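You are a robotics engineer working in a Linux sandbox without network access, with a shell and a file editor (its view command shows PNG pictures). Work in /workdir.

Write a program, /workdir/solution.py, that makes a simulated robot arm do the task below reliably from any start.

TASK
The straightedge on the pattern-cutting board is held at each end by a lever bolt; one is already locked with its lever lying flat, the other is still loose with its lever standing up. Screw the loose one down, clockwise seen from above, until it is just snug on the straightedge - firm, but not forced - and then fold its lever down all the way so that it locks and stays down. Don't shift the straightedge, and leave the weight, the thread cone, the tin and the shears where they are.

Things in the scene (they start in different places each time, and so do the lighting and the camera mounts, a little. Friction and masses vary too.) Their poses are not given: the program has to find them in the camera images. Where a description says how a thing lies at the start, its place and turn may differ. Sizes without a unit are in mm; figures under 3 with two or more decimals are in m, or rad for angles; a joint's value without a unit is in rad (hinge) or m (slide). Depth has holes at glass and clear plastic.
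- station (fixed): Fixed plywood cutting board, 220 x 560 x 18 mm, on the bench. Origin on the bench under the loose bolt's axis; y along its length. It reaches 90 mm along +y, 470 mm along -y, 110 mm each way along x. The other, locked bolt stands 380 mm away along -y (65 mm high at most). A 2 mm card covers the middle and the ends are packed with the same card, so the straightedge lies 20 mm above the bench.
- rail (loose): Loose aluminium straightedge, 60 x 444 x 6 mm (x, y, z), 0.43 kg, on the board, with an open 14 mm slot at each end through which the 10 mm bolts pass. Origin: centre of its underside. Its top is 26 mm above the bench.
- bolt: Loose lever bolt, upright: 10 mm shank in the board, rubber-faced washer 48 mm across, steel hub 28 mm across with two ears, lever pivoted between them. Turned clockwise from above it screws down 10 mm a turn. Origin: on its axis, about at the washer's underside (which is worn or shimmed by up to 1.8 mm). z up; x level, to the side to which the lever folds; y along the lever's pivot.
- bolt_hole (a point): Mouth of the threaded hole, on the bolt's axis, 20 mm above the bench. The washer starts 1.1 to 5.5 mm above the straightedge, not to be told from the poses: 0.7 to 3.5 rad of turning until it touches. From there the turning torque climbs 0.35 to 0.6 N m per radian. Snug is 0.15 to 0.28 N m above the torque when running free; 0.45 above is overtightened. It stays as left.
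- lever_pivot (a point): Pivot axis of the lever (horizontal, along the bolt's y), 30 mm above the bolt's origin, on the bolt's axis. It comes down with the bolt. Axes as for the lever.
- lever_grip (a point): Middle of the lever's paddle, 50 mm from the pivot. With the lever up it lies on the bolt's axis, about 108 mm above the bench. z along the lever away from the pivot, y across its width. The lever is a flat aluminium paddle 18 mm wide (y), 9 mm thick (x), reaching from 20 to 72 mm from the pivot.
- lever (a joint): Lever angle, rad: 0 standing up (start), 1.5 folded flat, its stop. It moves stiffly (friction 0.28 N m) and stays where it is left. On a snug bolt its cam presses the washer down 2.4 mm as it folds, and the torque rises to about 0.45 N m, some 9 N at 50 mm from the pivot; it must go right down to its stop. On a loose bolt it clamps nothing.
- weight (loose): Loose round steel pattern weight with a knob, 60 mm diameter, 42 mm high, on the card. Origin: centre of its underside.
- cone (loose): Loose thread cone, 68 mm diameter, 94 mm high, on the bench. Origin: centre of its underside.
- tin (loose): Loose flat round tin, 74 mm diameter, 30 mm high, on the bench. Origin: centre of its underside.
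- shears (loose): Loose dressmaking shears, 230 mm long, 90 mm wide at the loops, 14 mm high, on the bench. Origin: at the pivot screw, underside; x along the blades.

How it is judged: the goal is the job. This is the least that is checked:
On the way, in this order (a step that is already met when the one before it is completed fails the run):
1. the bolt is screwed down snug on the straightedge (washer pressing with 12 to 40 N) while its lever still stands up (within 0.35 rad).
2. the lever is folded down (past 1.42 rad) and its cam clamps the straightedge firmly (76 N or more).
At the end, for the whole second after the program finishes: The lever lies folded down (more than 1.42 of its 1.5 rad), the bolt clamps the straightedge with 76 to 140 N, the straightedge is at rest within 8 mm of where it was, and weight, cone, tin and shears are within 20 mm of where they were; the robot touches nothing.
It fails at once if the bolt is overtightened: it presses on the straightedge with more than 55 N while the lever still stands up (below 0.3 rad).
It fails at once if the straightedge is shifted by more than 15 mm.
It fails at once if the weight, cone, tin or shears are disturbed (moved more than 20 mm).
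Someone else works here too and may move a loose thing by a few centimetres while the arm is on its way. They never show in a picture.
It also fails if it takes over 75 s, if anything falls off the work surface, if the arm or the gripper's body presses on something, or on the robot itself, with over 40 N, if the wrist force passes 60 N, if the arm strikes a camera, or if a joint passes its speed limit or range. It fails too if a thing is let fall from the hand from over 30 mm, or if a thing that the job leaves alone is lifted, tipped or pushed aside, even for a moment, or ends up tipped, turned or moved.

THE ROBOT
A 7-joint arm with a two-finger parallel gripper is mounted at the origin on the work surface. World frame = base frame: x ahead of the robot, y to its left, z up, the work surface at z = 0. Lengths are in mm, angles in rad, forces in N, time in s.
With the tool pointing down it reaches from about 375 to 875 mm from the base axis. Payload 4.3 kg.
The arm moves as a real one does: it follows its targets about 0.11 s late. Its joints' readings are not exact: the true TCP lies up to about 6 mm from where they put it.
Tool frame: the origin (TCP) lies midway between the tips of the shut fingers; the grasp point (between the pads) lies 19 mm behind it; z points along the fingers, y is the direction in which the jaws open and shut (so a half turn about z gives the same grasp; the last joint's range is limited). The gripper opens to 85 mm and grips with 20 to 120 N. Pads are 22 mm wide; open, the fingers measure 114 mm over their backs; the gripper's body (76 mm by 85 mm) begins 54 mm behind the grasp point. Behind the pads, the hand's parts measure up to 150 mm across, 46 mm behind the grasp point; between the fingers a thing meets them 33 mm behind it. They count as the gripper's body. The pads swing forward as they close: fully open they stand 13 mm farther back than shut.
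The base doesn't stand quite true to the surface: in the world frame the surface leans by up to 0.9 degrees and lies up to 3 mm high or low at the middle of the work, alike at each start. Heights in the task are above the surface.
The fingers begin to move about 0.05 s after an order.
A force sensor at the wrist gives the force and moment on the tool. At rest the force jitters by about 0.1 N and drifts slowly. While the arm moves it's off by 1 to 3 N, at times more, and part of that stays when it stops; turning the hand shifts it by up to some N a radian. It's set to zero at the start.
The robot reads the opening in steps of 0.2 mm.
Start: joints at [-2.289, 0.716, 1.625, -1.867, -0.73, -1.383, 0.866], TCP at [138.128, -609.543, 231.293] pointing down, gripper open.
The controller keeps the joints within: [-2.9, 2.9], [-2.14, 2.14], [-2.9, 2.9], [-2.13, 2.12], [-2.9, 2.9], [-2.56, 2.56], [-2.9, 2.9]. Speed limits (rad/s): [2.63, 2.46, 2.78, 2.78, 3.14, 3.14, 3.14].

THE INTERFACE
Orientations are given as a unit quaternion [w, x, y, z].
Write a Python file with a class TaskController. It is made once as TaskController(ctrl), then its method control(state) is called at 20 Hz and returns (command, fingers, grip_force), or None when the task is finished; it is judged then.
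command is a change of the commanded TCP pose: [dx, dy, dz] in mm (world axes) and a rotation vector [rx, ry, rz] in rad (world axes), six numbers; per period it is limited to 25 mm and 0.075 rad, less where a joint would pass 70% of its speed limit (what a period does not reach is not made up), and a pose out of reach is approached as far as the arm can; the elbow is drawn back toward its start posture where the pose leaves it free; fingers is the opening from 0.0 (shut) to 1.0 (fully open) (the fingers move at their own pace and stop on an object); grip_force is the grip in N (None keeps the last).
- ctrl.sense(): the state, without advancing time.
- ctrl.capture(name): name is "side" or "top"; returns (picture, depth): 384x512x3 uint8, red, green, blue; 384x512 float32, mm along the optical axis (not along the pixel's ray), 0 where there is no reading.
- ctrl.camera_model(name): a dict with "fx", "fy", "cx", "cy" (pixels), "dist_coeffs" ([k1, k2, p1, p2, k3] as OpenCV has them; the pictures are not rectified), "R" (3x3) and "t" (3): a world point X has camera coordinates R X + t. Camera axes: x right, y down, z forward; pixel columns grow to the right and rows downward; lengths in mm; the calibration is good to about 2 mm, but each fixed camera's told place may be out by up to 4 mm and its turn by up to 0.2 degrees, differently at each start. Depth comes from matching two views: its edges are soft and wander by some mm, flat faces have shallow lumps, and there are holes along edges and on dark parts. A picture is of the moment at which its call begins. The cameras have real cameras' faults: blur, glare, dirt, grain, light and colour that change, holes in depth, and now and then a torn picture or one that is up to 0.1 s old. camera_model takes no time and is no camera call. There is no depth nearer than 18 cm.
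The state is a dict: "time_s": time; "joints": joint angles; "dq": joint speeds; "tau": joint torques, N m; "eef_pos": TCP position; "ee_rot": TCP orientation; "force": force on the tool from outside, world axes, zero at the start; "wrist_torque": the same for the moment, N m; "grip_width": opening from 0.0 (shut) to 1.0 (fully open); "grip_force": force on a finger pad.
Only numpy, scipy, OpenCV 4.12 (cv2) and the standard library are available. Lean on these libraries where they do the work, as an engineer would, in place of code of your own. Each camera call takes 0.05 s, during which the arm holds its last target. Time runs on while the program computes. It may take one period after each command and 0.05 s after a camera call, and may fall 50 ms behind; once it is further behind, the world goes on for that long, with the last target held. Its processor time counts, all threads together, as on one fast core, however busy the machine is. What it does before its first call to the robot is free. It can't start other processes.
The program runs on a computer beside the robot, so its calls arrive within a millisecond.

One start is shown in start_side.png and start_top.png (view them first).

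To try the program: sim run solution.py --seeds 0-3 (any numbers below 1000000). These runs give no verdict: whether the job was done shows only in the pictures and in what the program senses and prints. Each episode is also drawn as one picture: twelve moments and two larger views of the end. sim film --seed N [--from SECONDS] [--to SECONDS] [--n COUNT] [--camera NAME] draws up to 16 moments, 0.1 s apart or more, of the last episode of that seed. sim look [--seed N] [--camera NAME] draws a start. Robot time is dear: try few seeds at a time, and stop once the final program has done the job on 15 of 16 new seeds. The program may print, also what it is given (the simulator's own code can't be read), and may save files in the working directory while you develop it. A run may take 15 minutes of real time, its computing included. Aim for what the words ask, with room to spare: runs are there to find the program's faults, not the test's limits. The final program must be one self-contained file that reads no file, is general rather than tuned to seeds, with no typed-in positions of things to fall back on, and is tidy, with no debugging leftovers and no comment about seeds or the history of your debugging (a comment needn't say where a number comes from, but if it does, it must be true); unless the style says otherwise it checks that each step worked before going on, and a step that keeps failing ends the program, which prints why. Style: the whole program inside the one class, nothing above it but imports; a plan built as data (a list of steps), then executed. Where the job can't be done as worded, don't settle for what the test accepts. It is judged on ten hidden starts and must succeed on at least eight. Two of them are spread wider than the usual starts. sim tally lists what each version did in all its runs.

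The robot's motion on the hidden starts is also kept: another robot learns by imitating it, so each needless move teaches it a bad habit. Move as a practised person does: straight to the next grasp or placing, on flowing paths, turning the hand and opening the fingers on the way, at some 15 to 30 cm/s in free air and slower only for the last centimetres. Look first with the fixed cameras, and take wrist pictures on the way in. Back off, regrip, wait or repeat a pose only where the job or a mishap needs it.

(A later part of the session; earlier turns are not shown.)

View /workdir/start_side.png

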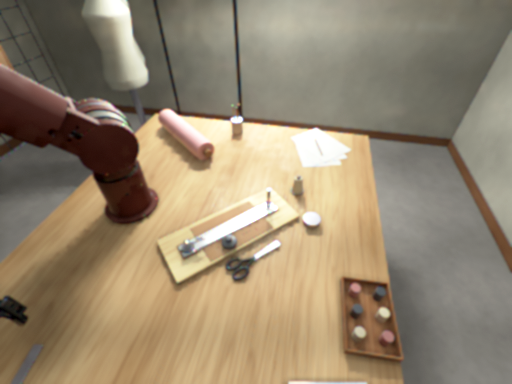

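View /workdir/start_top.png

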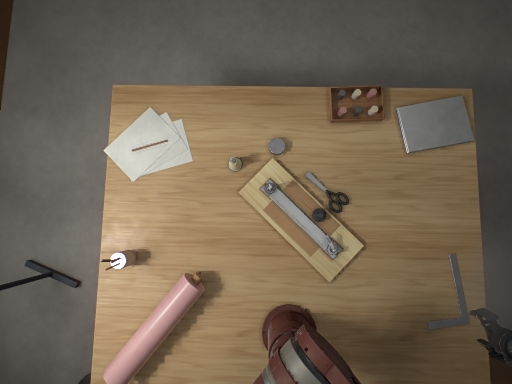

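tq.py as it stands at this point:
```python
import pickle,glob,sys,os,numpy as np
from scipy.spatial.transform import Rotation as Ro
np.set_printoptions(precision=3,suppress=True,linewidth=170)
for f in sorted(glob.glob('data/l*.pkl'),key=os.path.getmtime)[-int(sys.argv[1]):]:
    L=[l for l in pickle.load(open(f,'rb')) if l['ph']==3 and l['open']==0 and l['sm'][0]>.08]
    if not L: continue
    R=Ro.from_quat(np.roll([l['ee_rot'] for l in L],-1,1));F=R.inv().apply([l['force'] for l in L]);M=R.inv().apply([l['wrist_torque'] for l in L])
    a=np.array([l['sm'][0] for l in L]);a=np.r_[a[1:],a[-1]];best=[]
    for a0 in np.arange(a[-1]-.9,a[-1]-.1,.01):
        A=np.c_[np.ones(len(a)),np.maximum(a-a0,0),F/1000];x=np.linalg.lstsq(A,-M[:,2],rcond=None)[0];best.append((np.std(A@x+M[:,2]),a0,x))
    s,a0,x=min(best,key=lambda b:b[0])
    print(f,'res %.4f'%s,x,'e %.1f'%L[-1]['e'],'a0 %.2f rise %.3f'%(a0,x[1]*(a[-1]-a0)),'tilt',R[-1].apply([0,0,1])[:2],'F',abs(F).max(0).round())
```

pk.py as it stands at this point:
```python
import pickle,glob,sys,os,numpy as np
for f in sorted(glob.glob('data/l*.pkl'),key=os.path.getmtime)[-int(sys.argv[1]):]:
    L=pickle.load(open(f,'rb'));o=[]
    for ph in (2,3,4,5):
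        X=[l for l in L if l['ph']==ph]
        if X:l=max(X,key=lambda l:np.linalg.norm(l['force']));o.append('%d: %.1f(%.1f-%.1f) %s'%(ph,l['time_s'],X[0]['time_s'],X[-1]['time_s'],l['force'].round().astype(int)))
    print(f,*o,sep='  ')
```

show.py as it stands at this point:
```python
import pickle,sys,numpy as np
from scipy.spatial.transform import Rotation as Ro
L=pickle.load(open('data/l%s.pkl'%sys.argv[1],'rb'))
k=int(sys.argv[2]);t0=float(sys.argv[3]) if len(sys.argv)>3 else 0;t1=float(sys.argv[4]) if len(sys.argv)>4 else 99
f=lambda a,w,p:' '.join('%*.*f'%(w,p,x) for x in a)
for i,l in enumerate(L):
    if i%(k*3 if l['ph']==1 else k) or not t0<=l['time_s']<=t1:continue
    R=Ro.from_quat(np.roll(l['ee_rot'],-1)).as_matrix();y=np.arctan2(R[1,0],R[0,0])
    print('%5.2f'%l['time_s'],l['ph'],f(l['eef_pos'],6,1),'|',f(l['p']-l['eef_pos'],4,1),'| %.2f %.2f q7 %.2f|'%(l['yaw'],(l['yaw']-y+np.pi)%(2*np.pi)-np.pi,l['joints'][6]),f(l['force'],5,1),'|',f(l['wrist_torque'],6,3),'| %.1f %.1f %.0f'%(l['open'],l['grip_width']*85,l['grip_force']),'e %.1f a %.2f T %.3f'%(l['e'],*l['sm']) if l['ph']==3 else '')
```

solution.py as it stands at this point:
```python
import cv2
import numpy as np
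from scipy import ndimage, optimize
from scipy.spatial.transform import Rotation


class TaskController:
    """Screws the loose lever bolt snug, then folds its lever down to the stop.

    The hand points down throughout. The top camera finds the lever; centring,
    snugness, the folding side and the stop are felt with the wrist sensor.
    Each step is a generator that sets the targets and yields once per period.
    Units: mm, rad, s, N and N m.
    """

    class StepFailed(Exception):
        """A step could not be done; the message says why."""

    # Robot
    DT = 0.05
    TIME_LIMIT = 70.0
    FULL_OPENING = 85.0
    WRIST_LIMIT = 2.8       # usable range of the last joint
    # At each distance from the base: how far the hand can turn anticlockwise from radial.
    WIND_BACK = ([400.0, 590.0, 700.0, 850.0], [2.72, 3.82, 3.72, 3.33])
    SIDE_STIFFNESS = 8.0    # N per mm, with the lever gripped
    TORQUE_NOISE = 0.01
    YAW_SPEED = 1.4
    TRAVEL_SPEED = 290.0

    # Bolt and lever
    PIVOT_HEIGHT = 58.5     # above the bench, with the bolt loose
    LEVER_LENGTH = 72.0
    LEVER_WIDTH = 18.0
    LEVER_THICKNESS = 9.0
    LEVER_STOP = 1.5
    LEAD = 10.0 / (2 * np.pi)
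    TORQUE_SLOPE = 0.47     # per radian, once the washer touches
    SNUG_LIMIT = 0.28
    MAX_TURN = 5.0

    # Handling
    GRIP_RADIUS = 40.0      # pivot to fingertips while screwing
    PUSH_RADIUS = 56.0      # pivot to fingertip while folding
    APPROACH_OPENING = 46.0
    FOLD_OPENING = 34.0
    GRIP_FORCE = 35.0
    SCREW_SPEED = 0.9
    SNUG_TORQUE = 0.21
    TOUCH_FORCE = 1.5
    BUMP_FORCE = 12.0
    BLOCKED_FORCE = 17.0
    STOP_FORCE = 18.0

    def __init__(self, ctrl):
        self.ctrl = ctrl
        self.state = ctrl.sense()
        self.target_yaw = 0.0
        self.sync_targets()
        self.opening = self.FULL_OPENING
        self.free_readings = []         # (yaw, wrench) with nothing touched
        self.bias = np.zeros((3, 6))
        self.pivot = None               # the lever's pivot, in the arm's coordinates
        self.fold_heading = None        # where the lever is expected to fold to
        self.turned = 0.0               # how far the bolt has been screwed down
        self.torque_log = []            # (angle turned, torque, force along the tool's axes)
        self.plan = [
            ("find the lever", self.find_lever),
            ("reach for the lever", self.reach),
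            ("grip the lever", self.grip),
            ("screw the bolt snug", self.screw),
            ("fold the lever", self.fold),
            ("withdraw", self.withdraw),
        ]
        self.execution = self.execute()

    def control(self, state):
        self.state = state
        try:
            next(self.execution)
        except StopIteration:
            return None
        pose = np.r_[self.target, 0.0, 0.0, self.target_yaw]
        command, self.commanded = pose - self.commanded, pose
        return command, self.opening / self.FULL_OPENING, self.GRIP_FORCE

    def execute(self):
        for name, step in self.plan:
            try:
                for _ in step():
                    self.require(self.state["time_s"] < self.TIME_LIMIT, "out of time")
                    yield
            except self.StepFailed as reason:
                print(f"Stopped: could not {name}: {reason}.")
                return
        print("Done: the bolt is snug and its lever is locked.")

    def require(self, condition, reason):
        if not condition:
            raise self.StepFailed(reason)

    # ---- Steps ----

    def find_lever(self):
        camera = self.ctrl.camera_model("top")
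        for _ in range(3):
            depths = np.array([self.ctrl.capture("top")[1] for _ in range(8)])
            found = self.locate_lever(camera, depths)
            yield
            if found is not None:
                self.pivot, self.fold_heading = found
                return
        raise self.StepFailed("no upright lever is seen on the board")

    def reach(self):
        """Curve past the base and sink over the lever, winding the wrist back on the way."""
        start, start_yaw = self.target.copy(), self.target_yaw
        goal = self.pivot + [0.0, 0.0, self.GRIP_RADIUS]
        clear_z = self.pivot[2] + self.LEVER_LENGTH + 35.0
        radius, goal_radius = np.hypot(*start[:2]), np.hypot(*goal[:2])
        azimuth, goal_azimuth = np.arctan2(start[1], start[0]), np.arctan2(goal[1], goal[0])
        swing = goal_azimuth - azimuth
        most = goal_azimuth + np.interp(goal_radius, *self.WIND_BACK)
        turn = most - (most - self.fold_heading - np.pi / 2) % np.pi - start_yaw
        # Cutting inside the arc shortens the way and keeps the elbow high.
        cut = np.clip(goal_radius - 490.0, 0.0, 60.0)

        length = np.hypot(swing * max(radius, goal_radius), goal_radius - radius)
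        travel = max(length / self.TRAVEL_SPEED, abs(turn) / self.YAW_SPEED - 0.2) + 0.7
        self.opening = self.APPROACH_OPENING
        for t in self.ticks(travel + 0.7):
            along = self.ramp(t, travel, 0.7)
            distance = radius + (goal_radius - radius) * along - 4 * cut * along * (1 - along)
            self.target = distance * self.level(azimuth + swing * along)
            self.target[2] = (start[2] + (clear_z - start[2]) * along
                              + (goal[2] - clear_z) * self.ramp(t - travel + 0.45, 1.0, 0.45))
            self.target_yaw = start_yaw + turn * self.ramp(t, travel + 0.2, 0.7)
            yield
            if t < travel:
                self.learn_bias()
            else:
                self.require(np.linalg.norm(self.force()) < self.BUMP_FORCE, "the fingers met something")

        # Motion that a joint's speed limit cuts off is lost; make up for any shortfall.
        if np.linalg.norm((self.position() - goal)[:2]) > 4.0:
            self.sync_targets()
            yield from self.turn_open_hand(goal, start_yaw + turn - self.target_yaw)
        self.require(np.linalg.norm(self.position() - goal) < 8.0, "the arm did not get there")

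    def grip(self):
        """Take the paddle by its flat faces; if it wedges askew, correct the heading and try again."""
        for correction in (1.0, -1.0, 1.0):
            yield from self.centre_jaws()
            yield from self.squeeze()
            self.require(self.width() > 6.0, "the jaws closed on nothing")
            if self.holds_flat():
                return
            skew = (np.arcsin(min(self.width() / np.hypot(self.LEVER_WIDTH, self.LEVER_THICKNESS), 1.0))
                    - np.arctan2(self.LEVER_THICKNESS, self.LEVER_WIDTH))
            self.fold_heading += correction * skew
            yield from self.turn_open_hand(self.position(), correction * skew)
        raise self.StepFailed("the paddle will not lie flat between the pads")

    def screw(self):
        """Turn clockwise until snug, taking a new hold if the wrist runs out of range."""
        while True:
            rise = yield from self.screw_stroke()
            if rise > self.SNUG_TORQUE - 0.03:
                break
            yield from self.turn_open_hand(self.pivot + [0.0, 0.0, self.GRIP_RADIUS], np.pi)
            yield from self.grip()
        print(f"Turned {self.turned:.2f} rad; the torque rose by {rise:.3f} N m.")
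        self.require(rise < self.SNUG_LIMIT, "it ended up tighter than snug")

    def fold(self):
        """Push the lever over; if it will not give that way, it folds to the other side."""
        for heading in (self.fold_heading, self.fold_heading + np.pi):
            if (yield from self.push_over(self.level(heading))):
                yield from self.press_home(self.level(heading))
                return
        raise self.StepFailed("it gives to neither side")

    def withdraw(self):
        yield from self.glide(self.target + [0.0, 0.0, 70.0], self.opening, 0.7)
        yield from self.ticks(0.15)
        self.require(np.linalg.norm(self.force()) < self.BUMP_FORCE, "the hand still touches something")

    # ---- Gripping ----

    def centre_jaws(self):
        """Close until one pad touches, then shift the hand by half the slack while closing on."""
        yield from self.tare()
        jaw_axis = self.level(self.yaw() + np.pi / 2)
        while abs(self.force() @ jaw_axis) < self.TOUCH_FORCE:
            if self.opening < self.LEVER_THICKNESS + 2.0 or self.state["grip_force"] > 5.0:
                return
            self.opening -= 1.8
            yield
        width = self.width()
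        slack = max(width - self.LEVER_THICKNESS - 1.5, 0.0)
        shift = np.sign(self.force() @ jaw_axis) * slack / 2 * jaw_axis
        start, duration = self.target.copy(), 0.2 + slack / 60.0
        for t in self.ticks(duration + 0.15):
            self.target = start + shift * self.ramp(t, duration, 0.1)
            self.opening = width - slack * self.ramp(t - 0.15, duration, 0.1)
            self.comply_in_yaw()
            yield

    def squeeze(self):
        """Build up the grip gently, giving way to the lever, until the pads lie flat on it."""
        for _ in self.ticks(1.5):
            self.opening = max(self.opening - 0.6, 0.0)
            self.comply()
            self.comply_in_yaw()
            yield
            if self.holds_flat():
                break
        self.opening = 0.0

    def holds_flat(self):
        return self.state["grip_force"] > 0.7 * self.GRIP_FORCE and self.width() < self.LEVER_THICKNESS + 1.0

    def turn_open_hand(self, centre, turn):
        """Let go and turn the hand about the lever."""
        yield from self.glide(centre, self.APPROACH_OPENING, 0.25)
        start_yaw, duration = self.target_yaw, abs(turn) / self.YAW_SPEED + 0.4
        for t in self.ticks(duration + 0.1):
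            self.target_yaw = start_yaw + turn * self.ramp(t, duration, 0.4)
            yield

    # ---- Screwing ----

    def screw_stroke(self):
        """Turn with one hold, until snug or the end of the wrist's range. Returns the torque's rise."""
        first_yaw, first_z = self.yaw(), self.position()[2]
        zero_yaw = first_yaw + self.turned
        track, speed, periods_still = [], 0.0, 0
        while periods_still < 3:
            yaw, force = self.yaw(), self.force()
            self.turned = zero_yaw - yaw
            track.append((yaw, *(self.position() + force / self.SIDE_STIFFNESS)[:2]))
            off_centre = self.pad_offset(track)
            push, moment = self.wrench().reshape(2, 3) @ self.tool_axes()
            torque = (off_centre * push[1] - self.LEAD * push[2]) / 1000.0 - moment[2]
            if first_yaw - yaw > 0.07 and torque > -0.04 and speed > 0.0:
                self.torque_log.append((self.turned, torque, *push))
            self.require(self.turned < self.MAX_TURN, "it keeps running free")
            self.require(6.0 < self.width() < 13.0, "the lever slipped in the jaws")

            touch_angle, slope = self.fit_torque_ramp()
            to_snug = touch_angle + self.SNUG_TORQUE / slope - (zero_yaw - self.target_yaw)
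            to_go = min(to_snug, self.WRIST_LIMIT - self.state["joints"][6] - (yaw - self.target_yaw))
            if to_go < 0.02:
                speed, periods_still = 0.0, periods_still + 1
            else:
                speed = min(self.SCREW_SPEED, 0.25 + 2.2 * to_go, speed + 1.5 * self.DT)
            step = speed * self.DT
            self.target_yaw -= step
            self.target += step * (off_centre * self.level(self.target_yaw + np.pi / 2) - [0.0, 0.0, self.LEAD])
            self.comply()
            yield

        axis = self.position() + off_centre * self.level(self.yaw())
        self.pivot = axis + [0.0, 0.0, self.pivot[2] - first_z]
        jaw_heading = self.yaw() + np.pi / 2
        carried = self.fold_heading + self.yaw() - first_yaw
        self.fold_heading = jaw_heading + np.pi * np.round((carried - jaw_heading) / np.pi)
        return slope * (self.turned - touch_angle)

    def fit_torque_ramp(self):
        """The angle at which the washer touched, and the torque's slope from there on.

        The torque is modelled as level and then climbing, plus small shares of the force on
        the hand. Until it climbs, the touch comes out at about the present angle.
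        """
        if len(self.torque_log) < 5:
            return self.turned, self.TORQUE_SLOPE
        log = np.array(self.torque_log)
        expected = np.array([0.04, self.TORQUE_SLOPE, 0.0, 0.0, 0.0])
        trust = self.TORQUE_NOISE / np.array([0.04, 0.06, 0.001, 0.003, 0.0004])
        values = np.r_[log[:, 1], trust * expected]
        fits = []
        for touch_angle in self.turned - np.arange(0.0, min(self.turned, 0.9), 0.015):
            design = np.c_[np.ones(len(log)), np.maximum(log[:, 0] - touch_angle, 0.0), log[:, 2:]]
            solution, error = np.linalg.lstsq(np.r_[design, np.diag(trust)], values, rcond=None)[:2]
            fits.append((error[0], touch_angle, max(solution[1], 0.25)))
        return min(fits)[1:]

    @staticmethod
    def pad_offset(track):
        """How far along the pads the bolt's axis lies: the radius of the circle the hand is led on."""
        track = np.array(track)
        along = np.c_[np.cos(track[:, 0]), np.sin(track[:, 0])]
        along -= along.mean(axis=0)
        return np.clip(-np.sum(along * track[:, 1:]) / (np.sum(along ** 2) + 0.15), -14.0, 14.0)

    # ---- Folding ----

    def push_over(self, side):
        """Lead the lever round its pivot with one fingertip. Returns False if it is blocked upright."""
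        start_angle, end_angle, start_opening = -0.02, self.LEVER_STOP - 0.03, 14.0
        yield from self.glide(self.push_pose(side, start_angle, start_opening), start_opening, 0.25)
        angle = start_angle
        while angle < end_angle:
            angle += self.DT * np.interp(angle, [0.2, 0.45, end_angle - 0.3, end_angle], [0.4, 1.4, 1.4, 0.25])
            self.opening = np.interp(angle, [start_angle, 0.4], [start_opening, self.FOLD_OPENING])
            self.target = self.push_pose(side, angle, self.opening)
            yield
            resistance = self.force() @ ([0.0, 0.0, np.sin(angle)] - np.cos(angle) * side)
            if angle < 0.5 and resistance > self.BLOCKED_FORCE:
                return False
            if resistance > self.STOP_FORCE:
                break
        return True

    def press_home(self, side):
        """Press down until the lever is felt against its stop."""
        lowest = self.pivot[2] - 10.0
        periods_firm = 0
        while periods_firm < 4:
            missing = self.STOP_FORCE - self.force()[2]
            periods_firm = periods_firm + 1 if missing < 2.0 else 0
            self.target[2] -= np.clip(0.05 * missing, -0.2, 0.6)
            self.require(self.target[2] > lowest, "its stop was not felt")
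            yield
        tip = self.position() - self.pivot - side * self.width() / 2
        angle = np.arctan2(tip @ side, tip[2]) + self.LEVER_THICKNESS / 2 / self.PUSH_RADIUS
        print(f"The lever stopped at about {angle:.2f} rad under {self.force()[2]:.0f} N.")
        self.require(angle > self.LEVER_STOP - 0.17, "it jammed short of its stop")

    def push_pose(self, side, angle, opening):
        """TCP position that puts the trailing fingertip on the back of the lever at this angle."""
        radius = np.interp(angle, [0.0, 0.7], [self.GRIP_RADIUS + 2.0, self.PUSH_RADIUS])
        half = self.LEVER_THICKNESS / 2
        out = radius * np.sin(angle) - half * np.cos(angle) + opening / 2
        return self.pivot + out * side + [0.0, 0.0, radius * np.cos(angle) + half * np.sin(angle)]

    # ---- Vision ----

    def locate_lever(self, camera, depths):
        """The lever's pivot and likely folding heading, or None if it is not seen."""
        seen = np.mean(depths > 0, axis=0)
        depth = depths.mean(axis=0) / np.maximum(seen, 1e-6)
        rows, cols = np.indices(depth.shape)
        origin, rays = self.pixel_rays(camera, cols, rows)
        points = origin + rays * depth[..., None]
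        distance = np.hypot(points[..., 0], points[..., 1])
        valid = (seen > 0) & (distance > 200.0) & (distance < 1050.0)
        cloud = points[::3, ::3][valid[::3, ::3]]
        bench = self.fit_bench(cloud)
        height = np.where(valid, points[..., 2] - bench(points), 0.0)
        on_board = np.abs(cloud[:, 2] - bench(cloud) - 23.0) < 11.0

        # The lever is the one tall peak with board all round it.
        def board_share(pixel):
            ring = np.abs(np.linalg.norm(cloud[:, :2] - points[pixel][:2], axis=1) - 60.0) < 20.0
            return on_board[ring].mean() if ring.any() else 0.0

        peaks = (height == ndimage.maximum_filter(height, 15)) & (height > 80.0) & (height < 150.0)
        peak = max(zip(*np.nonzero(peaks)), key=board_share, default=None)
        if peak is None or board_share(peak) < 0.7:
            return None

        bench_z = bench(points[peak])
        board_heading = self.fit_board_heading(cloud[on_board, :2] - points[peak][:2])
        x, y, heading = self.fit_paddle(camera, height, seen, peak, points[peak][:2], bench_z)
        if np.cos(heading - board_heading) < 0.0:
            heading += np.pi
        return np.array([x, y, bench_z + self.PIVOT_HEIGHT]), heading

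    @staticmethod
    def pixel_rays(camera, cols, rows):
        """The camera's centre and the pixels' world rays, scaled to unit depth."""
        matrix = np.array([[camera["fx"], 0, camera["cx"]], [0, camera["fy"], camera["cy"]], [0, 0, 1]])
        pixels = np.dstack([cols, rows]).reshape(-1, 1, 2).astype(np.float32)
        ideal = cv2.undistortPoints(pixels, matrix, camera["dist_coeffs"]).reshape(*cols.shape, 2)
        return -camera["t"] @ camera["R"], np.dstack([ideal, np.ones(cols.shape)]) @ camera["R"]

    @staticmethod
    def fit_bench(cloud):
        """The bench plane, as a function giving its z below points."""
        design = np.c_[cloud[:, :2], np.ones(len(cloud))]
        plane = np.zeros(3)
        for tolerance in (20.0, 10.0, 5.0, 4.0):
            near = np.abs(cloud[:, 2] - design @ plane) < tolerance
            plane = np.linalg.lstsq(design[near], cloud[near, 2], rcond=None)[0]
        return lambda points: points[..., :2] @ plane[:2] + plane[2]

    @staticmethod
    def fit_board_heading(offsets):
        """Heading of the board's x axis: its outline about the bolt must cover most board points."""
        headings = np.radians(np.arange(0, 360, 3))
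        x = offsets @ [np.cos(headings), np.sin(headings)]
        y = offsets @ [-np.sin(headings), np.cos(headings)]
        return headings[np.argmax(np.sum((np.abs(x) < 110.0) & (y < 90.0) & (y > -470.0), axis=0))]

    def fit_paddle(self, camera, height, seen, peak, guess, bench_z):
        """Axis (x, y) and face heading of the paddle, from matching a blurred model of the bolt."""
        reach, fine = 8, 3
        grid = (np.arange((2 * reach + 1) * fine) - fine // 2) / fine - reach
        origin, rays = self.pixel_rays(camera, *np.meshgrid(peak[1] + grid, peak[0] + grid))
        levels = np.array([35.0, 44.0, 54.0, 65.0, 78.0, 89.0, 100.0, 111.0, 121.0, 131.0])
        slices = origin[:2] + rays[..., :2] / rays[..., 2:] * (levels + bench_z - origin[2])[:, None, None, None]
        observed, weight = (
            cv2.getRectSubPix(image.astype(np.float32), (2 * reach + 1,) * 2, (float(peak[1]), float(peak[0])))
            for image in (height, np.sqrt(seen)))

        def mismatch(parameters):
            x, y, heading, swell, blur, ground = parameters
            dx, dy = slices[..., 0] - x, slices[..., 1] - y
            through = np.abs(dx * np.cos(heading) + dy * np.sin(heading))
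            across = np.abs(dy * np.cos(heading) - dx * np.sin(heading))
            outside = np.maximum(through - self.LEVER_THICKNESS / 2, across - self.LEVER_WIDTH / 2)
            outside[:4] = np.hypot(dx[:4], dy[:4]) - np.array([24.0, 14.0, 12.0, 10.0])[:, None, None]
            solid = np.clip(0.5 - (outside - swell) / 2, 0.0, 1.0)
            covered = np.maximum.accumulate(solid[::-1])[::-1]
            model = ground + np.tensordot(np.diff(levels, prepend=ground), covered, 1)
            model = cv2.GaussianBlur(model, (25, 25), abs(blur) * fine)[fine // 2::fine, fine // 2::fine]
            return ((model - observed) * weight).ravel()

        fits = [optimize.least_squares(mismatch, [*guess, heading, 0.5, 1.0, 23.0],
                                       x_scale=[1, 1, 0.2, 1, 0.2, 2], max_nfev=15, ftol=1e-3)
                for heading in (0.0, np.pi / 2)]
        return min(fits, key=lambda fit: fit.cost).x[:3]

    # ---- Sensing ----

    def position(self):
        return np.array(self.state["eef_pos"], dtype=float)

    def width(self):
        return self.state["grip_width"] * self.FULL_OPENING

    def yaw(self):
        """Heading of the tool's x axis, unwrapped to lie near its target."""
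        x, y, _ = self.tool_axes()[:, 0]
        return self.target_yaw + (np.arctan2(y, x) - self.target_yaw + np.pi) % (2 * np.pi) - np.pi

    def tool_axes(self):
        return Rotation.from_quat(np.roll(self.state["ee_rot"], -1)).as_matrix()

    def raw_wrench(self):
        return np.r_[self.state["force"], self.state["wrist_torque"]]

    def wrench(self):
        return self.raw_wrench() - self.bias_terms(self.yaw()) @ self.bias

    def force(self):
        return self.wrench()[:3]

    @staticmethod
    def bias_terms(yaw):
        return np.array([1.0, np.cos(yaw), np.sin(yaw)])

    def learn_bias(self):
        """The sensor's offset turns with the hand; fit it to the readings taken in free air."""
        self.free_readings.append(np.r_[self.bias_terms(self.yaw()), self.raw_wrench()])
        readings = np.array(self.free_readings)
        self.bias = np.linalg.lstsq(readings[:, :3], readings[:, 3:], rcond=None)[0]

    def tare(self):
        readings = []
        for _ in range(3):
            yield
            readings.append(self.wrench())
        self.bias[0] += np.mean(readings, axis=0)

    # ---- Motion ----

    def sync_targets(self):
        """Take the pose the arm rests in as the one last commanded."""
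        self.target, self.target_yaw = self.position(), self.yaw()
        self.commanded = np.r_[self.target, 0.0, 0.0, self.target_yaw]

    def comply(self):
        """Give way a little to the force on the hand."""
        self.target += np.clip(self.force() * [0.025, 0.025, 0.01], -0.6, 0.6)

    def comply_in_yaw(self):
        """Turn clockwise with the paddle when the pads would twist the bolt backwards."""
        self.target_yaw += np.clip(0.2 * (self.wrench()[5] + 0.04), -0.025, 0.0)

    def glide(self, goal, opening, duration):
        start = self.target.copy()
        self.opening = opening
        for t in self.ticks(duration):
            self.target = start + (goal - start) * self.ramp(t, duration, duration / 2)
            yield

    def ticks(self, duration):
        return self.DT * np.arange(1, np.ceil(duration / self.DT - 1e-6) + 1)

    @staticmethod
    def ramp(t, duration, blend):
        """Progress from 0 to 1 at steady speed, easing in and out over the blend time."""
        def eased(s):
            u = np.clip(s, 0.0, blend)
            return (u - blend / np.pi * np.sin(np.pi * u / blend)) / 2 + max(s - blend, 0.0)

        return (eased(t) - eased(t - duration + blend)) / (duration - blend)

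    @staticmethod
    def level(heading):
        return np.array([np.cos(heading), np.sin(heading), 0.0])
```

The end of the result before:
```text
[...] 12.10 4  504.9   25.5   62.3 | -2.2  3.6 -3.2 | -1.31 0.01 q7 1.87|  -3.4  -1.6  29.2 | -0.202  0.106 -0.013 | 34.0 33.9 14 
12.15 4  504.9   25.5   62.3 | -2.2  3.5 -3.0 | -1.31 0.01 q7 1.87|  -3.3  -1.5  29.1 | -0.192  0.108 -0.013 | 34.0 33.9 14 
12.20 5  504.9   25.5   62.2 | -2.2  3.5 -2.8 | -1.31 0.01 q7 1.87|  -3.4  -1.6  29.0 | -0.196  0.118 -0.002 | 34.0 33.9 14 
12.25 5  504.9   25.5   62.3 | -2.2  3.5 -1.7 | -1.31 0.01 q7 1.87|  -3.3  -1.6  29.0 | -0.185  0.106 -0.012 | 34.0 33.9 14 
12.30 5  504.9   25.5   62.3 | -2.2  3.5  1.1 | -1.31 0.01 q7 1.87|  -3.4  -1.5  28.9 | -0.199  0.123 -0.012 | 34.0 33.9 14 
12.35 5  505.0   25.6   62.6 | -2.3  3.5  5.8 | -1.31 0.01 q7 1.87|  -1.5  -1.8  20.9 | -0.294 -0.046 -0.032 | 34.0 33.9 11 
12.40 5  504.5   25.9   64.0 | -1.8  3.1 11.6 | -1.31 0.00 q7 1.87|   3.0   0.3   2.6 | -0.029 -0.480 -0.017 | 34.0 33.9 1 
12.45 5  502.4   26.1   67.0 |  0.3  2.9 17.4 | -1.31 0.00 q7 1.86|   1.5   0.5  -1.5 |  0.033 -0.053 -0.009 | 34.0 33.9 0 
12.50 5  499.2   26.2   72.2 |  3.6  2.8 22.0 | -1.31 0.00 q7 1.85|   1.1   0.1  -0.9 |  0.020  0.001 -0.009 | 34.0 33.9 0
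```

```bash
cd /workdir; cat > ed.py <<'E'
s=open('solution.py').read()
def rep(a,b):
    global s
    assert s.count(a)==1,a
    s=s.replace(a,b)
rep("    GRIP_FORCE = 35.0\n","    GRIP_LIMIT = 30.0\n    SEATING_GRIP = 18.0\n    LIGHT_GRIP = 11.0       # the pads slip before the stiff arm can load the bolt\n")
rep("self.FULL_OPENING, self.GRIP_FORCE","self.FULL_OPENING, self.GRIP_LIMIT")
rep('''            self.opening = max(self.opening - 0.6, 0.0)
''','''            self.regulate_grip(self.SEATING_GRIP + 4.0)
''')
rep('''                break
        self.opening = 0.0
''','''                return

    def regulate_grip(self, force):
        """Trim the opening towards this force on the pads."""
        self.opening = max(self.opening + 0.017 * (self.state["grip_force"] - force), 0.0)
''')
rep("> 0.7 * self.GRIP_FORCE and","> self.SEATING_GRIP and")
rep('''            self.comply()
            yield

        axis = self.position() + off_centre * self.level(self.yaw())
        self.pivot = axis + [0.0, 0.0, self.pivot[2] - first_z]
''','''            self.comply()
            self.regulate_grip(self.LIGHT_GRIP + 45.0 * rise)
            yield

        self.pivot[:2] = (self.position() + off_centre * self.level(self.yaw()))[:2]
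        self.pivot[2] -= self.LEAD * (first_yaw - self.yaw())
''')
rep("first_yaw, first_z = self.yaw(), self.position()[2]","first_yaw = self.yaw()")
rep("        return slope * (self.turned - touch_angle)","        return rise")
rep("            to_snug = touch","            rise = slope * (self.turned - touch_angle)\n            to_snug = touch")
rep("to_go < 0.02","to_go < 0.01")
rep("SNUG_TORQUE = 0.21","SNUG_TORQUE = 0.22")
rep("    SIDE_STIFFNESS","    ARM_OFFSET = (-3.5, 3.0, 0.0)   # typical difference between where a point is felt and seen\n    SIDE_STIFFNESS")
rep("                self.pivot, self.fold_heading = found\n","                self.pivot, self.fold_heading = found[0] + self.ARM_OFFSET, found[1]\n")
open('solution.py','w').write(s)
E
grep -c GRIP_LIMIT solution.py; python3 ed.py; cat solution.py tail.txt > dev.py; sim run dev.py --seeds 0,9,3,6 | grep -v -E "drawn|printed"; python3 tq.py 4; python3 pk.py 4;  python3 show.py 116820 2 5.8 8; python3 show.py 116820 1 14.5 18
```

```text
0
seed 0: ran (22.4 s, 0.05 s of it while the program computed)
  peaks (forces smoothed over 0.04 s; joint_speed as a share of its limit): {'wrist_N': 27.58, 'joint_speed': 0.4}
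     r 587 D 1.02 q7 0.00 [-0.69  0.82  1.46 -2.1  -0.93 -1.14  0.  ]
     grip w 8.8 dyaw -0.07 t 7.2
     stroke e 0.7 touch 3.16 slope 0.47
     OPEN TURN 3 [-0.3 -0.6  0.3] 3.14 8.8
     stroke e 0.4 touch 3.19 slope 0.43
    Turned 3.69 rad; the torque rose by 0.211 N m.
     true-seen [-2.7  0.1 -5.9] head 2.15 q7 0.57
    The lever stopped at about 1.50 rad under 27 N.
    Done: the bolt is snug and its lever is locked.
     log 116820
seed 9: ran (16.16 s, 0.06 s of it while the program computed)
  peaks (forces smoothed over 0.04 s; joint_speed as a share of its limit): {'wrist_N': 30.9, 'joint_speed': 0.46}
     r 468 D 1.19 q7 -0.85 [-0.05  0.44  0.32 -2.13 -0.23 -0.61 -0.85]
     grip w 8.5 dyaw -0.01 t 7.0
     stroke e -4.2 touch 2.12 slope 0.55
    Turned 2.51 rad; the torque rose by 0.215 N m.
     true-seen [-5.  -1.5 -4. ] head 3.48 q7 1.19
    The lever stopped at about 1.63 rad under 29 N.
    Done: the bolt is snug and its lever is locked.
     log 135680
seed 3: ran (14.85 s, 0.05 s of it while the program computed)
  peaks (forces smoothed over 0.04 s; joint_speed as a share of its limit): {'wrist_N': 28.79, 'joint_speed': 0.32}
     r 572 D 0.65 q7 0.26 [-0.72  0.68  1.25 -2.11 -0.82 -0.96  0.26]
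     grip w 8.8 dyaw 0.00 t 6.9
     stroke e 5.3 touch 1.61 slope 0.50
    Turned 2.05 rad; the torque rose by 0.216 N m.
     true-seen [ 2.3  4.7 -3.3] head -2.89 q7 2.00
    The lever stopped at about 1.47 rad under 28 N.
    Done: the bolt is snug and its lever is locked.
     log 127844
seed 6: ran (14.27 s, 0.07 s of it while the program computed)
  peaks (forces smoothed over 0.04 s; joint_speed as a share of its limit): {'wrist_N': 26.01, 'joint_speed': 0.33}
     r 533 D 0.48 q7 0.19 [-0.33  0.51  0.83 -2.12 -0.57 -0.74  0.19]
     grip w 8.8 dyaw -0.01 t 7.2
     stroke e 1.0 touch 0.72 slope 0.58
    Turned 1.09 rad; the torque rose by 0.217 N m.
     true-seen [ 0.9  1.7 -1.7] head 4.30 q7 1.10
    The lever stopped at about 1.52 rad under 25 N.
    Done: the bolt is snug and its lever is locked.
     log 104348
4 run
data/l127844.pkl  2: 6.1(5.0-6.9) [-3  4  3]  3: 9.8(7.0-9.8) [ -7  -2 -24]  4: 12.5(9.9-12.5) [-5 -3 28]  5: 12.6(12.6-13.3) [-5 -3 28]
data/l104348.pkl  2: 6.7(5.4-7.2) [-1  8  0]  3: 8.6(7.3-9.0) [ -1   2 -18]  4: 11.9(9.1-11.9) [-2 -7 25]  5: 12.0(12.0-12.8) [-2 -7 25]
data/l135680.pkl  2: 6.1(5.2-7.0) [-3  2  3]  3: 7.5(7.0-10.4) [ -2   0 -15]  4: 13.8(10.4-13.8) [-10  -6  29]  5: 13.9(13.9-14.7) [-10  -6  29]
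data/l116820.pkl  2: 7.0(5.3-7.2) [-4  3  7]  3: 7.7(7.3-17.4) [ 7 -3 18]  4: 20.0(17.4-20.1) [-5  0 28]  5: 20.1(20.1-20.9) [-5  0 27]
 5.85 2  574.9  117.9   98.4 |  0.2 -0.3 -0.4 | 1.22 -0.00 q7 0.00|   0.0  -0.1  -0.1 |  0.006  0.006  0.010 | 29.8 31.8 0 
 5.95 2  574.9  117.9   98.4 |  0.2 -0.2 -0.3 | 1.22 -0.00 q7 0.00|   0.1  -0.1  -0.1 |  0.012 -0.006  0.001 | 26.2 28.0 0 
 6.05 2  574.9  117.9   98.4 |  0.2 -0.2 -0.3 | 1.22 -0.00 q7 0.00|  -0.0  -0.1  -0.1 |  0.012 -0.000  0.007 | 22.6 24.5 0 
 6.15 2  574.9  117.9   98.4 |  0.2 -0.3 -0.3 | 1.22 -0.00 q7 0.00|   0.1  -0.1  -0.1 |  0.000  0.003  0.007 | 19.0 20.8 0 
 6.25 2  574.9  117.9   98.4 |  0.2 -0.2 -0.3 | 1.22 -0.00 q7 0.00|  -0.0  -0.0  -0.1 | -0.003  0.001 -0.006 | 15.4 17.3 0 
 6.35 2  574.9  117.9   98.4 |  0.1 -0.2 -0.4 | 1.22 -0.00 q7 0.00|  -5.4   1.8   4.1 |  0.322  1.053 -0.030 | 15.5 13.8 3 
 6.45 2  575.0  118.2   98.4 | -1.1 -0.1 -0.3 | 1.22 -0.00 q7 0.00|  -2.4  -0.0   1.5 | -0.025  0.466 -0.012 | 15.5 15.5 1 
 6.55 2  574.8  118.8   97.9 | -2.1 -0.3  0.1 | 1.22 -0.00 q7 0.00|  -1.8   0.1   0.9 |  0.046  0.299 -0.006 | 14.2 15.3 1 
 6.65 2  574.2  117.4   97.7 | -1.4  1.1  0.4 | 1.22 0.00 q7 0.00|  -2.9   5.8   2.6 |  1.131  0.656 -0.084 | 11.4 12.9 4 
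 6.75 2  573.6  116.3   98.1 | -0.8  2.3 -0.0 | 1.20 -0.01 q7 0.00|  -2.5   5.7  -2.4 |  1.071  0.525 -0.068 | 10.5 10.7 3 
 6.85 2  573.6  116.3   98.3 | -1.0  2.5 -0.3 | 1.19 -0.01 q7 0.01|  -3.1   4.4  -1.6 |  0.804  0.726 -0.070 | 9.9 10.3 4 
 6.95 2  573.4  116.5   98.1 | -1.0  2.5 -0.1 | 1.18 -0.01 q7 0.02|  -3.9   3.1   6.9 |  0.504  0.840 -0.075 | 9.3 9.6 7 
 7.05 2  573.2  116.6   98.1 | -1.0  2.5  0.1 | 1.17 -0.01 q7 0.03|  -3.7   1.5   6.9 |  0.225  0.882 -0.090 | 8.8 9.2 9 
 7.15 2  573.0  116.7   98.2 | -0.9  2.5  0.1 | 1.15 -0.02 q7 0.05|  -2.3   2.3   2.2 |  0.280  0.640 -0.116 | 8.4 9.0 14 
 7.25 2  572.6  117.1   98.2 | -0.6  2.2  0.1 | 1.12 -0.02 q7 0.07|   1.3   1.0   1.4 |  0.021 -0.337  0.022 | 8.2 8.8 20 
 7.35 3  572.1  117.3   98.3 | -0.0  2.0  0.1 | 1.11 -0.01 q7 0.08|   5.5  -0.7  -3.1 | -0.245 -1.260  0.028 | 8.5 8.8 22 e -0.0 a 0.00 T 0.000
 7.45 3  571.7  117.7   98.2 |  0.7  1.6 -0.0 | 1.09 -0.03 q7 0.10|   6.8  -1.6  -2.3 | -0.512 -1.614  0.024 | 8.9 8.8 16 e 0.0 a 0.00 T 0.000
 7.55 3  571.4  118.0   97.9 |  1.3  1.2  0.3 | 1.04 -0.04 q7 0.12|   7.3  -2.6  13.0 | -0.690 -1.518  0.010 | 9.0 9.0 11 e 0.1 a 0.00 T 0.000
 7.65 3  571.2  117.9   97.7 |  1.9  1.1  0.7 | 0.99 -0.06 q7 0.16|   7.1  -2.9  18.4 | -0.655 -1.682 -0.005 | 9.0 9.0 12 e 0.3 a 0.07 T 0.022
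 7.75 3  571.2  117.8   97.7 |  2.2  1.2  0.9 | 0.92 -0.07 q7 0.21|   6.2  -1.2   8.0 | -0.340 -1.483  0.013 | 9.0 9.0 9 e 0.7 a 0.12 T 0.027
 7.85 3  571.3  117.7   97.6 |  2.4  1.3  0.9 | 0.83 -0.09 q7 0.27|   7.3  -0.2   2.2 | -0.072 -1.478  0.033 | 8.9 9.0 8 e 1.1 a 0.19 T 0.039
 7.95 3  571.3  117.6   97.5 |  2.6  1.5  1.0 | 0.74 -0.09 q7 0.34|   5.8   0.3   0.4 |  0.009 -1.356  0.050 | 8.8 9.0 7 e 1.3 a 0.27 T 0.043
14.50 3  574.1  119.5   93.9 | -0.5 -1.1 -0.9 | 1.12 0.01 q7 0.09|   0.3   0.2   0.2 |  0.006  0.010 -0.001 | 46.0 46.0 0 e 0.7 a 3.16 T 0.025
14.55 3  574.1  118.9   93.9 | -0.5 -0.5 -0.9 | 1.12 0.00 q7 0.09|   0.2  -0.0  -0.1 |  0.005  0.010  0.008 | 46.0 46.0 0 e 0.7 a 3.16 T 0.025
14.60 3  574.1  118.5   93.9 | -0.5 -0.1 -0.9 | 1.12 0.00 q7 0.09|  -0.0   0.1  -0.1 | -0.002  0.009  0.011 | 46.0 46.0 0 e 0.7 a 3.16 T 0.025
14.65 3  574.1  118.4   94.0 | -0.4 -0.0 -0.9 | 1.12 0.00 q7 0.09|  -0.0  -0.2  -0.1 |  0.002 -0.002  0.002 | 46.0 46.0 0 e 0.7 a 3.16 T 0.025
14.70 3  574.0  118.5   94.0 | -0.4 -0.1 -0.9 | 1.12 0.00 q7 0.09|   0.0   0.0  -0.1 |  0.002  0.003 -0.004 | 44.2 46.0 0 e 0.7 a 3.16 T 0.025
14.75 3  573.9  118.6   93.9 | -0.3 -0.2 -0.9 | 1.12 0.00 q7 0.09|  -0.1  -0.0   0.0 |  0.005  0.003 -0.003 | 42.4 44.2 0 e 0.7 a 3.16 T 0.025
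14.80 3  573.9  118.6   93.8 | -0.3 -0.2 -0.8 | 1.12 0.00 q7 0.09|  -0.0   0.0  -0.0 |  0.009 -0.000 -0.001 | 40.6 42.5 0 e 0.7 a 3.16 T 0.025
14.85 3  573.8  118.6   93.7 | -0.2 -0.2 -0.6 | 1.12 0.00 q7 0.09|  -0.1   0.0  -0.1 |  0.007 -0.002 -0.013 | 38.8 40.7 0 e 0.7 a 3.16 T 0.025
14.90 3  573.8  118.5   93.6 | -0.2 -0.1 -0.5 | 1.12 0.00 q7 0.09|  -0.1  -0.1  -0.1 |  0.007 -0.006 -0.003 | 37.0 39.0 0 e 0.7 a 3.16 T 0.025
14.95 3  573.8  118.4   93.5 | -0.1  0.0 -0.4 | 1.12 0.00 q7 0.09|  -0.0  -0.0  -0.1 |  0.001 -0.006 -0.007 | 35.2 37.0 0 e 0.7 a 3.16 T 0.025
15.00 3  573.7  118.3   93.4 | -0.1  0.1 -0.3 | 1.12 0.00 q7 0.09|  -0.1  -0.0  -0.1 |  0.002 -0.018 -0.003 | 33.4 35.3 0 e 0.7 a 3.16 T 0.025
15.05 3  573.7  118.2   93.3 | -0.1  0.2 -0.3 | 1.12 0.00 q7 0.09|  -0.0  -0.0   0.1 |  0.003 -0.004 -0.004 | 31.6 33.5 0 e 0.7 a 3.16 T 0.025
15.10 3  573.7  118.2   93.3 | -0.1  0.2 -0.3 | 1.12 0.00 q7 0.09|   0.0   0.2   0.1 | -0.007 -0.000  0.003 | 29.8 31.8 0 e 0.7 a 3.16 T 0.025
15.15 3  573.7  118.1   93.3 | -0.1  0.3 -0.3 | 1.12 0.00 q7 0.09|  -0.2   0.1  -0.0 |  0.009 -0.000  0.000 | 28.0 29.8 0 e 0.7 a 3.16 T 0.025
15.20 3  573.7  118.1   93.3 | -0.1  0.3 -0.3 | 1.12 0.00 q7 0.09|  -0.1  -0.0  -0.0 | -0.007 -0.002  0.004 | 26.2 28.0 0 e 0.7 a 3.16 T 0.025
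15.25 3  573.7  118.1   93.4 | -0.1  0.3 -0.3 | 1.12 0.00 q7 0.09|  -0.0   0.1   0.1 |  0.002 -0.008 -0.012 | 24.4 26.3 0 e 0.7 a 3.16 T 0.025
15.30 3  573.7  118.1   93.4 | -0.1  0.3 -0.3 | 1.12 0.00 q7 0.09|  -0.0   0.0  -0.0 |  0.004  0.001  0.005 | 22.6 24.5 0 e 0.7 a 3.16 T 0.025
15.35 3  573.7  118.1   93.3 | -0.1  0.3 -0.3 | 1.12 0.00 q7 0.09|  -0.0  -0.1   0.0 | -0.006 -0.002 -0.008 | 20.8 22.8 0 e 0.7 a 3.16 T 0.025
15.40 3  573.7  118.1   93.4 | -0.1  0.2 -0.3 | 1.12 0.00 q7 0.09|  -0.0  -0.1   0.1 | -0.006 -0.013 -0.013 | 19.0 20.8 0 e 0.7 a 3.16 T 0.025
15.45 3  573.8  118.3   93.5 | -0.1  0.1 -0.4 | 1.12 -0.00 q7 0.09|   0.1   0.1   0.1 |  0.005 -0.006 -0.005 | 17.2 19.1 0 e 0.7 a 3.16 T 0.025
15.50 3  573.8  118.3   93.5 | -0.2  0.0 -0.5 | 1.12 -0.00 q7 0.09|  -0.0  -0.1   0.1 | -0.006 -0.006 -0.006 | 15.4 17.3 0 e 0.7 a 3.16 T 0.025
15.55 3  573.8  118.4   93.5 | -0.1 -0.0 -0.5 | 1.12 -0.00 q7 0.09|  -0.1  -0.1  -0.1 |  0.001  0.007 -0.008 | 13.6 15.5 0 e 0.7 a 3.16 T 0.025
15.60 3  573.8  118.4   93.5 | -0.2  0.0 -0.5 | 1.12 -0.00 q7 0.09|  -0.1  -0.2   0.0 | -0.005 -0.003 -0.003 | 11.8 13.6 0 e 0.7 a 3.16 T 0.025
15.65 3  573.8  118.4   93.5 | -0.1  0.0 -0.4 | 1.12 -0.00 q7 0.09|  -0.0  -0.1  -0.0 | -0.007  0.006  0.009 | 10.0 11.8 0 e 0.7 a 3.16 T 0.025
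15.70 3  573.8  118.4   93.5 | -0.1  0.0 -0.4 | 1.12 -0.00 q7 0.09|  -0.4   0.1   0.1 |  0.033  0.061 -0.006 | 9.6 10.1 0 e 0.7 a 3.16 T 0.025
15.75 3  573.8  118.4   93.5 | -0.2  0.0 -0.5 | 1.12 -0.00 q7 0.09|  -1.0   0.5   0.6 |  0.113  0.176  0.008 | 9.3 9.6 1 e 0.7 a 3.16 T 0.025
15.80 3  573.7  118.4   93.5 | -0.1  0.0 -0.4 | 1.12 -0.00 q7 0.09|  -1.6   1.0   1.2 |  0.189  0.317  0.017 | 8.9 9.2 1 e 0.7 a 3.16 T 0.025
15.85 3  573.7  118.4   93.5 | -0.2  0.0 -0.4 | 1.12 -0.00 q7 0.09|  -2.3   1.7   2.5 |  0.366  0.449  0.016 | 8.5 9.0 3 e 0.7 a 3.16 T 0.025
15.90 3  573.7  118.4   93.5 | -0.2  0.1 -0.4 | 1.12 -0.00 q7 0.09|  -2.9   2.0   5.1 |  0.478  0.667  0.012 | 8.2 8.8 13 e 0.7 a 3.16 T 0.025
15.95 3  573.7  118.4   93.5 | -0.3  0.1 -0.3 | 1.12 -0.00 q7 0.09|  -3.0   2.1   6.9 |  0.479  0.689  0.004 | 8.1 8.8 22 e 0.7 a 3.16 T 0.025
16.00 3  573.7  118.4   93.5 | -0.3  0.2 -0.3 | 1.12 -0.00 q7 0.09|  -3.0   2.0   7.8 |  0.481  0.679  0.004 | 8.2 8.5 27 e -0.0 a 3.16 T 0.025
16.05 3  573.7  118.4   93.5 | -0.4  0.2 -0.2 | 1.11 -0.01 q7 0.09|  -2.9   2.0   8.2 |  0.470  0.643  0.004 | 8.5 8.5 27 e -0.0 a 3.16 T 0.025
16.10 3  573.7  118.4   93.5 | -0.5  0.3 -0.1 | 1.10 -0.02 q7 0.09|  -2.6   2.1   8.2 |  0.471  0.628  0.000 | 8.8 8.5 26 e -0.0 a 3.16 T 0.025
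16.15 3  573.7  118.4   93.5 | -0.5  0.3 -0.1 | 1.08 -0.03 q7 0.10|  -2.4   2.1   4.8 |  0.484  0.577  0.004 | 9.0 8.8 12 e -0.0 a 3.16 T 0.025
16.20 3  573.7  118.3   93.5 | -0.6  0.5 -0.1 | 1.06 -0.04 q7 0.11|  -1.9   1.6  -0.6 |  0.358  0.372  0.016 | 9.0 9.0 2 e -0.0 a 3.16 T 0.025
16.25 3  573.8  117.7   93.6 | -0.8  1.1 -0.2 | 1.04 -0.04 q7 0.12|  -2.0   3.3  -1.2 |  0.786  0.487  0.022 | 8.9 9.0 4 e -0.0 a 3.16 T 0.025
16.30 3  573.8  117.5   93.4 | -0.8  1.4 -0.1 | 1.02 -0.05 q7 0.14|  -2.5   4.9   3.0 |  1.132  0.539  0.015 | 8.8 9.0 6 e -0.1 a 3.16 T 0.025
16.35 3  573.6  117.4   93.3 | -0.7  1.6  0.0 | 0.99 -0.06 q7 0.16|  -2.5   5.1  10.1 |  1.155  0.583  0.022 | 8.7 9.0 8 e -0.2 a 3.16 T 0.025
16.40 3  573.3  117.2   93.2 | -0.4  2.0  0.2 | 0.95 -0.07 q7 0.18|  -2.3   5.9  11.9 |  1.339  0.378  0.037 | 8.6 8.8 10 e -0.2 a 3.23 T 0.038
16.45 3  573.0  117.0   93.1 | -0.1  2.3  0.3 | 0.91 -0.07 q7 0.21|  -0.3   6.4   9.6 |  1.387 -0.026  0.074 | 8.6 8.8 11 e -0.2 a 3.26 T 0.056
16.50 3  572.5  117.0   93.0 |  0.3  2.4  0.5 | 0.87 -0.08 q7 0.24|   2.8   6.0   8.9 |  1.126 -0.489  0.087 | 8.6 8.8 12 e -0.1 a 3.29 T 0.089
16.55 3  572.1  117.0   92.9 |  0.8  2.6  0.6 | 0.83 -0.09 q7 0.27|   5.0   4.5  10.7 |  0.761 -1.087  0.101 | 8.5 8.8 13 e -0.1 a 3.32 T 0.101
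16.60 3  571.6  116.9   92.7 |  1.4  2.8  0.8 | 0.80 -0.08 q7 0.31|   7.2   3.4  14.2 |  0.603 -1.588  0.136 | 8.5 8.8 14 e -0.0 a 3.36 T 0.116
16.65 3  571.3  116.7   92.6 |  1.9  3.0  1.0 | 0.77 -0.07 q7 0.34|   8.4   4.2  11.7 |  0.740 -1.728  0.155 | 8.5 8.8 15 e 0.1 a 3.39 T 0.154
16.70 3  571.3  116.7   92.6 |  2.1  3.2  1.1 | 0.75 -0.07 q7 0.37|   7.9   5.8   3.1 |  1.027 -1.675  0.184 | 8.5 8.8 15 e 0.2 a 3.43 T 0.168
16.75 3  571.3  116.6   92.7 |  2.3  3.4  1.0 | 0.73 -0.06 q7 0.39|   7.7   5.5  -3.4 |  1.037 -1.523  0.187 | 8.4 8.8 15 e 0.3 a 3.46 T 0.182
16.80 3  571.3  116.7   92.6 |  2.4  3.5  1.0 | 0.71 -0.05 q7 0.41|   8.3   5.6  -5.4 |  1.060 -1.564  0.196 | 8.4 8.8 17 e 0.4 a 3.49 T 0.175
16.85 3  571.4  116.8   92.6 |  2.6  3.5  1.0 | 0.69 -0.05 q7 0.43|   7.8   4.1  -2.4 |  0.838 -1.443  0.205 | 8.3 8.8 18 e 0.4 a 3.52 T 0.181
16.90 3  571.6  116.9   92.5 |  2.6  3.5  1.0 | 0.67 -0.05 q7 0.45|   7.1   3.2   2.3 |  0.540 -1.166  0.206 | 8.3 8.8 19 e 0.3 a 3.54 T 0.195
16.95 3  571.7  117.1   92.4 |  2.6  3.4  1.1 | 0.65 -0.05 q7 0.47|   5.0   1.8   7.4 |  0.335 -0.844  0.197 | 8.3 8.8 19 e 0.3 a 3.56 T 0.206
17.00 3  571.9  117.2   92.3 |  2.6  3.4  1.2 | 0.63 -0.05 q7 0.49|   3.6   1.7  10.7 |  0.243 -0.557  0.199 | 8.3 8.8 20 e 0.3 a 3.58 T 0.206
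17.05 3  572.0  117.2   92.3 |  2.6  3.4  1.3 | 0.62 -0.04 q7 0.50|   3.1   1.5  11.5 |  0.228 -0.349  0.194 | 8.3 8.8 20 e 0.3 a 3.60 T 0.214
17.10 3  572.0  117.2   92.3 |  2.6  3.4  1.4 | 0.60 -0.04 q7 0.52|   2.9   2.0   9.8 |  0.223 -0.285  0.213 | 8.4 8.8 20 e 0.3 a 3.62 T 0.211
17.15 3  572.0  117.2   92.3 |  2.7  3.5  1.5 | 0.59 -0.04 q7 0.53|   2.5   2.4   7.1 |  0.243 -0.334  0.218 | 8.4 8.8 20 e 0.3 a 3.63 T 0.228
17.20 3  572.0  117.3   92.3 |  2.8  3.5  1.5 | 0.57 -0.04 q7 0.54|   3.2   1.8   3.5 |  0.300 -0.403  0.219 | 8.3 8.8 19 e 0.4 a 3.65 T 0.229
17.25 3  572.0  117.3   92.3 |  2.9  3.6  1.6 | 0.57 -0.02 q7 0.56|   3.1   1.7   1.4 |  0.230 -0.464  0.240 | 8.3 8.8 19 e 0.4 a 3.66 T 0.224
17.30 3  572.0  117.4   92.4 |  2.9  3.4  1.5 | 0.57 -0.01 q7 0.56|   2.3   0.4  -4.5 | -0.093 -0.361  0.235 | 8.3 8.8 19 e 0.3 a 3.66 T 0.224
17.35 3  572.2  117.6   92.4 |  2.8  3.3  1.4 | 0.57 -0.01 q7 0.57|   1.9  -0.3 -12.4 | -0.188 -0.247  0.224 | 8.3 8.8 19 e 0.4 a 3.66 T 0.224
17.40 4  572.4  117.7   92.6 |  2.4  3.1  1.3 | 0.57 -0.00 q7 0.57|   0.3  -1.6 -17.3 | -0.347 -0.023  0.232 | 14.0 8.8 20 
17.45 4  573.0  118.3   92.9 |  0.9  2.0  1.0 | 0.57 -0.00 q7 0.57|  -0.4  -0.4  -0.6 | -0.013  0.017  0.014 | 14.0 13.4 0 
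17.50 4  573.6  119.1   93.3 | -1.0  0.5  0.7 | 0.57 -0.00 q7 0.57|  -0.0  -0.1  -0.2 | -0.005 -0.003  0.000 | 14.0 14.0 0 
17.55 4  574.0  120.0   93.9 | -2.3 -0.8  0.2 | 0.57 -0.00 q7 0.57|  -0.3   0.3  -0.9 |  0.015  0.025  0.007 | 14.0 14.0 0 
17.60 4  574.4  120.5   94.6 | -2.9 -1.4 -0.5 | 0.57 0.00 q7 0.57|  -0.3   0.4  -1.0 |  0.017  0.008 -0.004 | 14.0 14.0 0 
17.65 4  574.9  120.3   95.5 | -4.0 -0.1 -1.3 | 0.57 0.00 q7 0.57|  -0.2   0.5  -0.6 |  0.003  0.018 -0.001 | 15.0 14.0 0 
17.70 4  575.0  119.8   96.2 | -4.8  1.6 -1.5 | 0.57 0.01 q7 0.57|  -0.6  -0.2  -0.0 |  0.005  0.006 -0.011 | 15.9 14.9 0 
17.75 4  574.3  119.6   96.5 | -5.0  2.8 -1.4 | 0.57 0.00 q7 0.57|  -0.2  -0.2  -0.1 | -0.005  0.011 -0.009 | 16.9 15.8 0 
17.80 4  573.0  120.2   96.6 | -4.4  3.4 -1.0 | 0.57 0.00 q7 0.57|   0.1  -0.3   0.5 |  0.005  0.012  0.003 | 17.8 16.9 0 
17.85 4  571.4  121.6   96.5 | -3.5  3.2 -0.5 | 0.57 0.00 q7 0.57|   0.2   0.4  -0.3 |  0.013  0.013 -0.002 | 18.8 17.7 0 
17.90 4  569.8  123.1   96.6 | -2.7  2.9 -0.1 | 0.57 0.00 q7 0.57|   5.4  -3.7  -0.7 | -0.795 -1.035  0.063 | 19.7 18.8 3 
17.95 4  568.7  124.5   96.8 | -2.4  2.6  0.0 | 0.57 -0.00 q7 0.58|   5.9  -3.2  -3.5 | -0.733 -1.169  0.075 | 20.7 19.7 3 
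18.00 4  567.9  125.7   97.1 | -2.3  2.6  0.1 | 0.57 -0.00 q7 0.58|   4.3  -4.8  -4.2 | -0.949 -0.907  0.047 | 21.6 20.6 3
```

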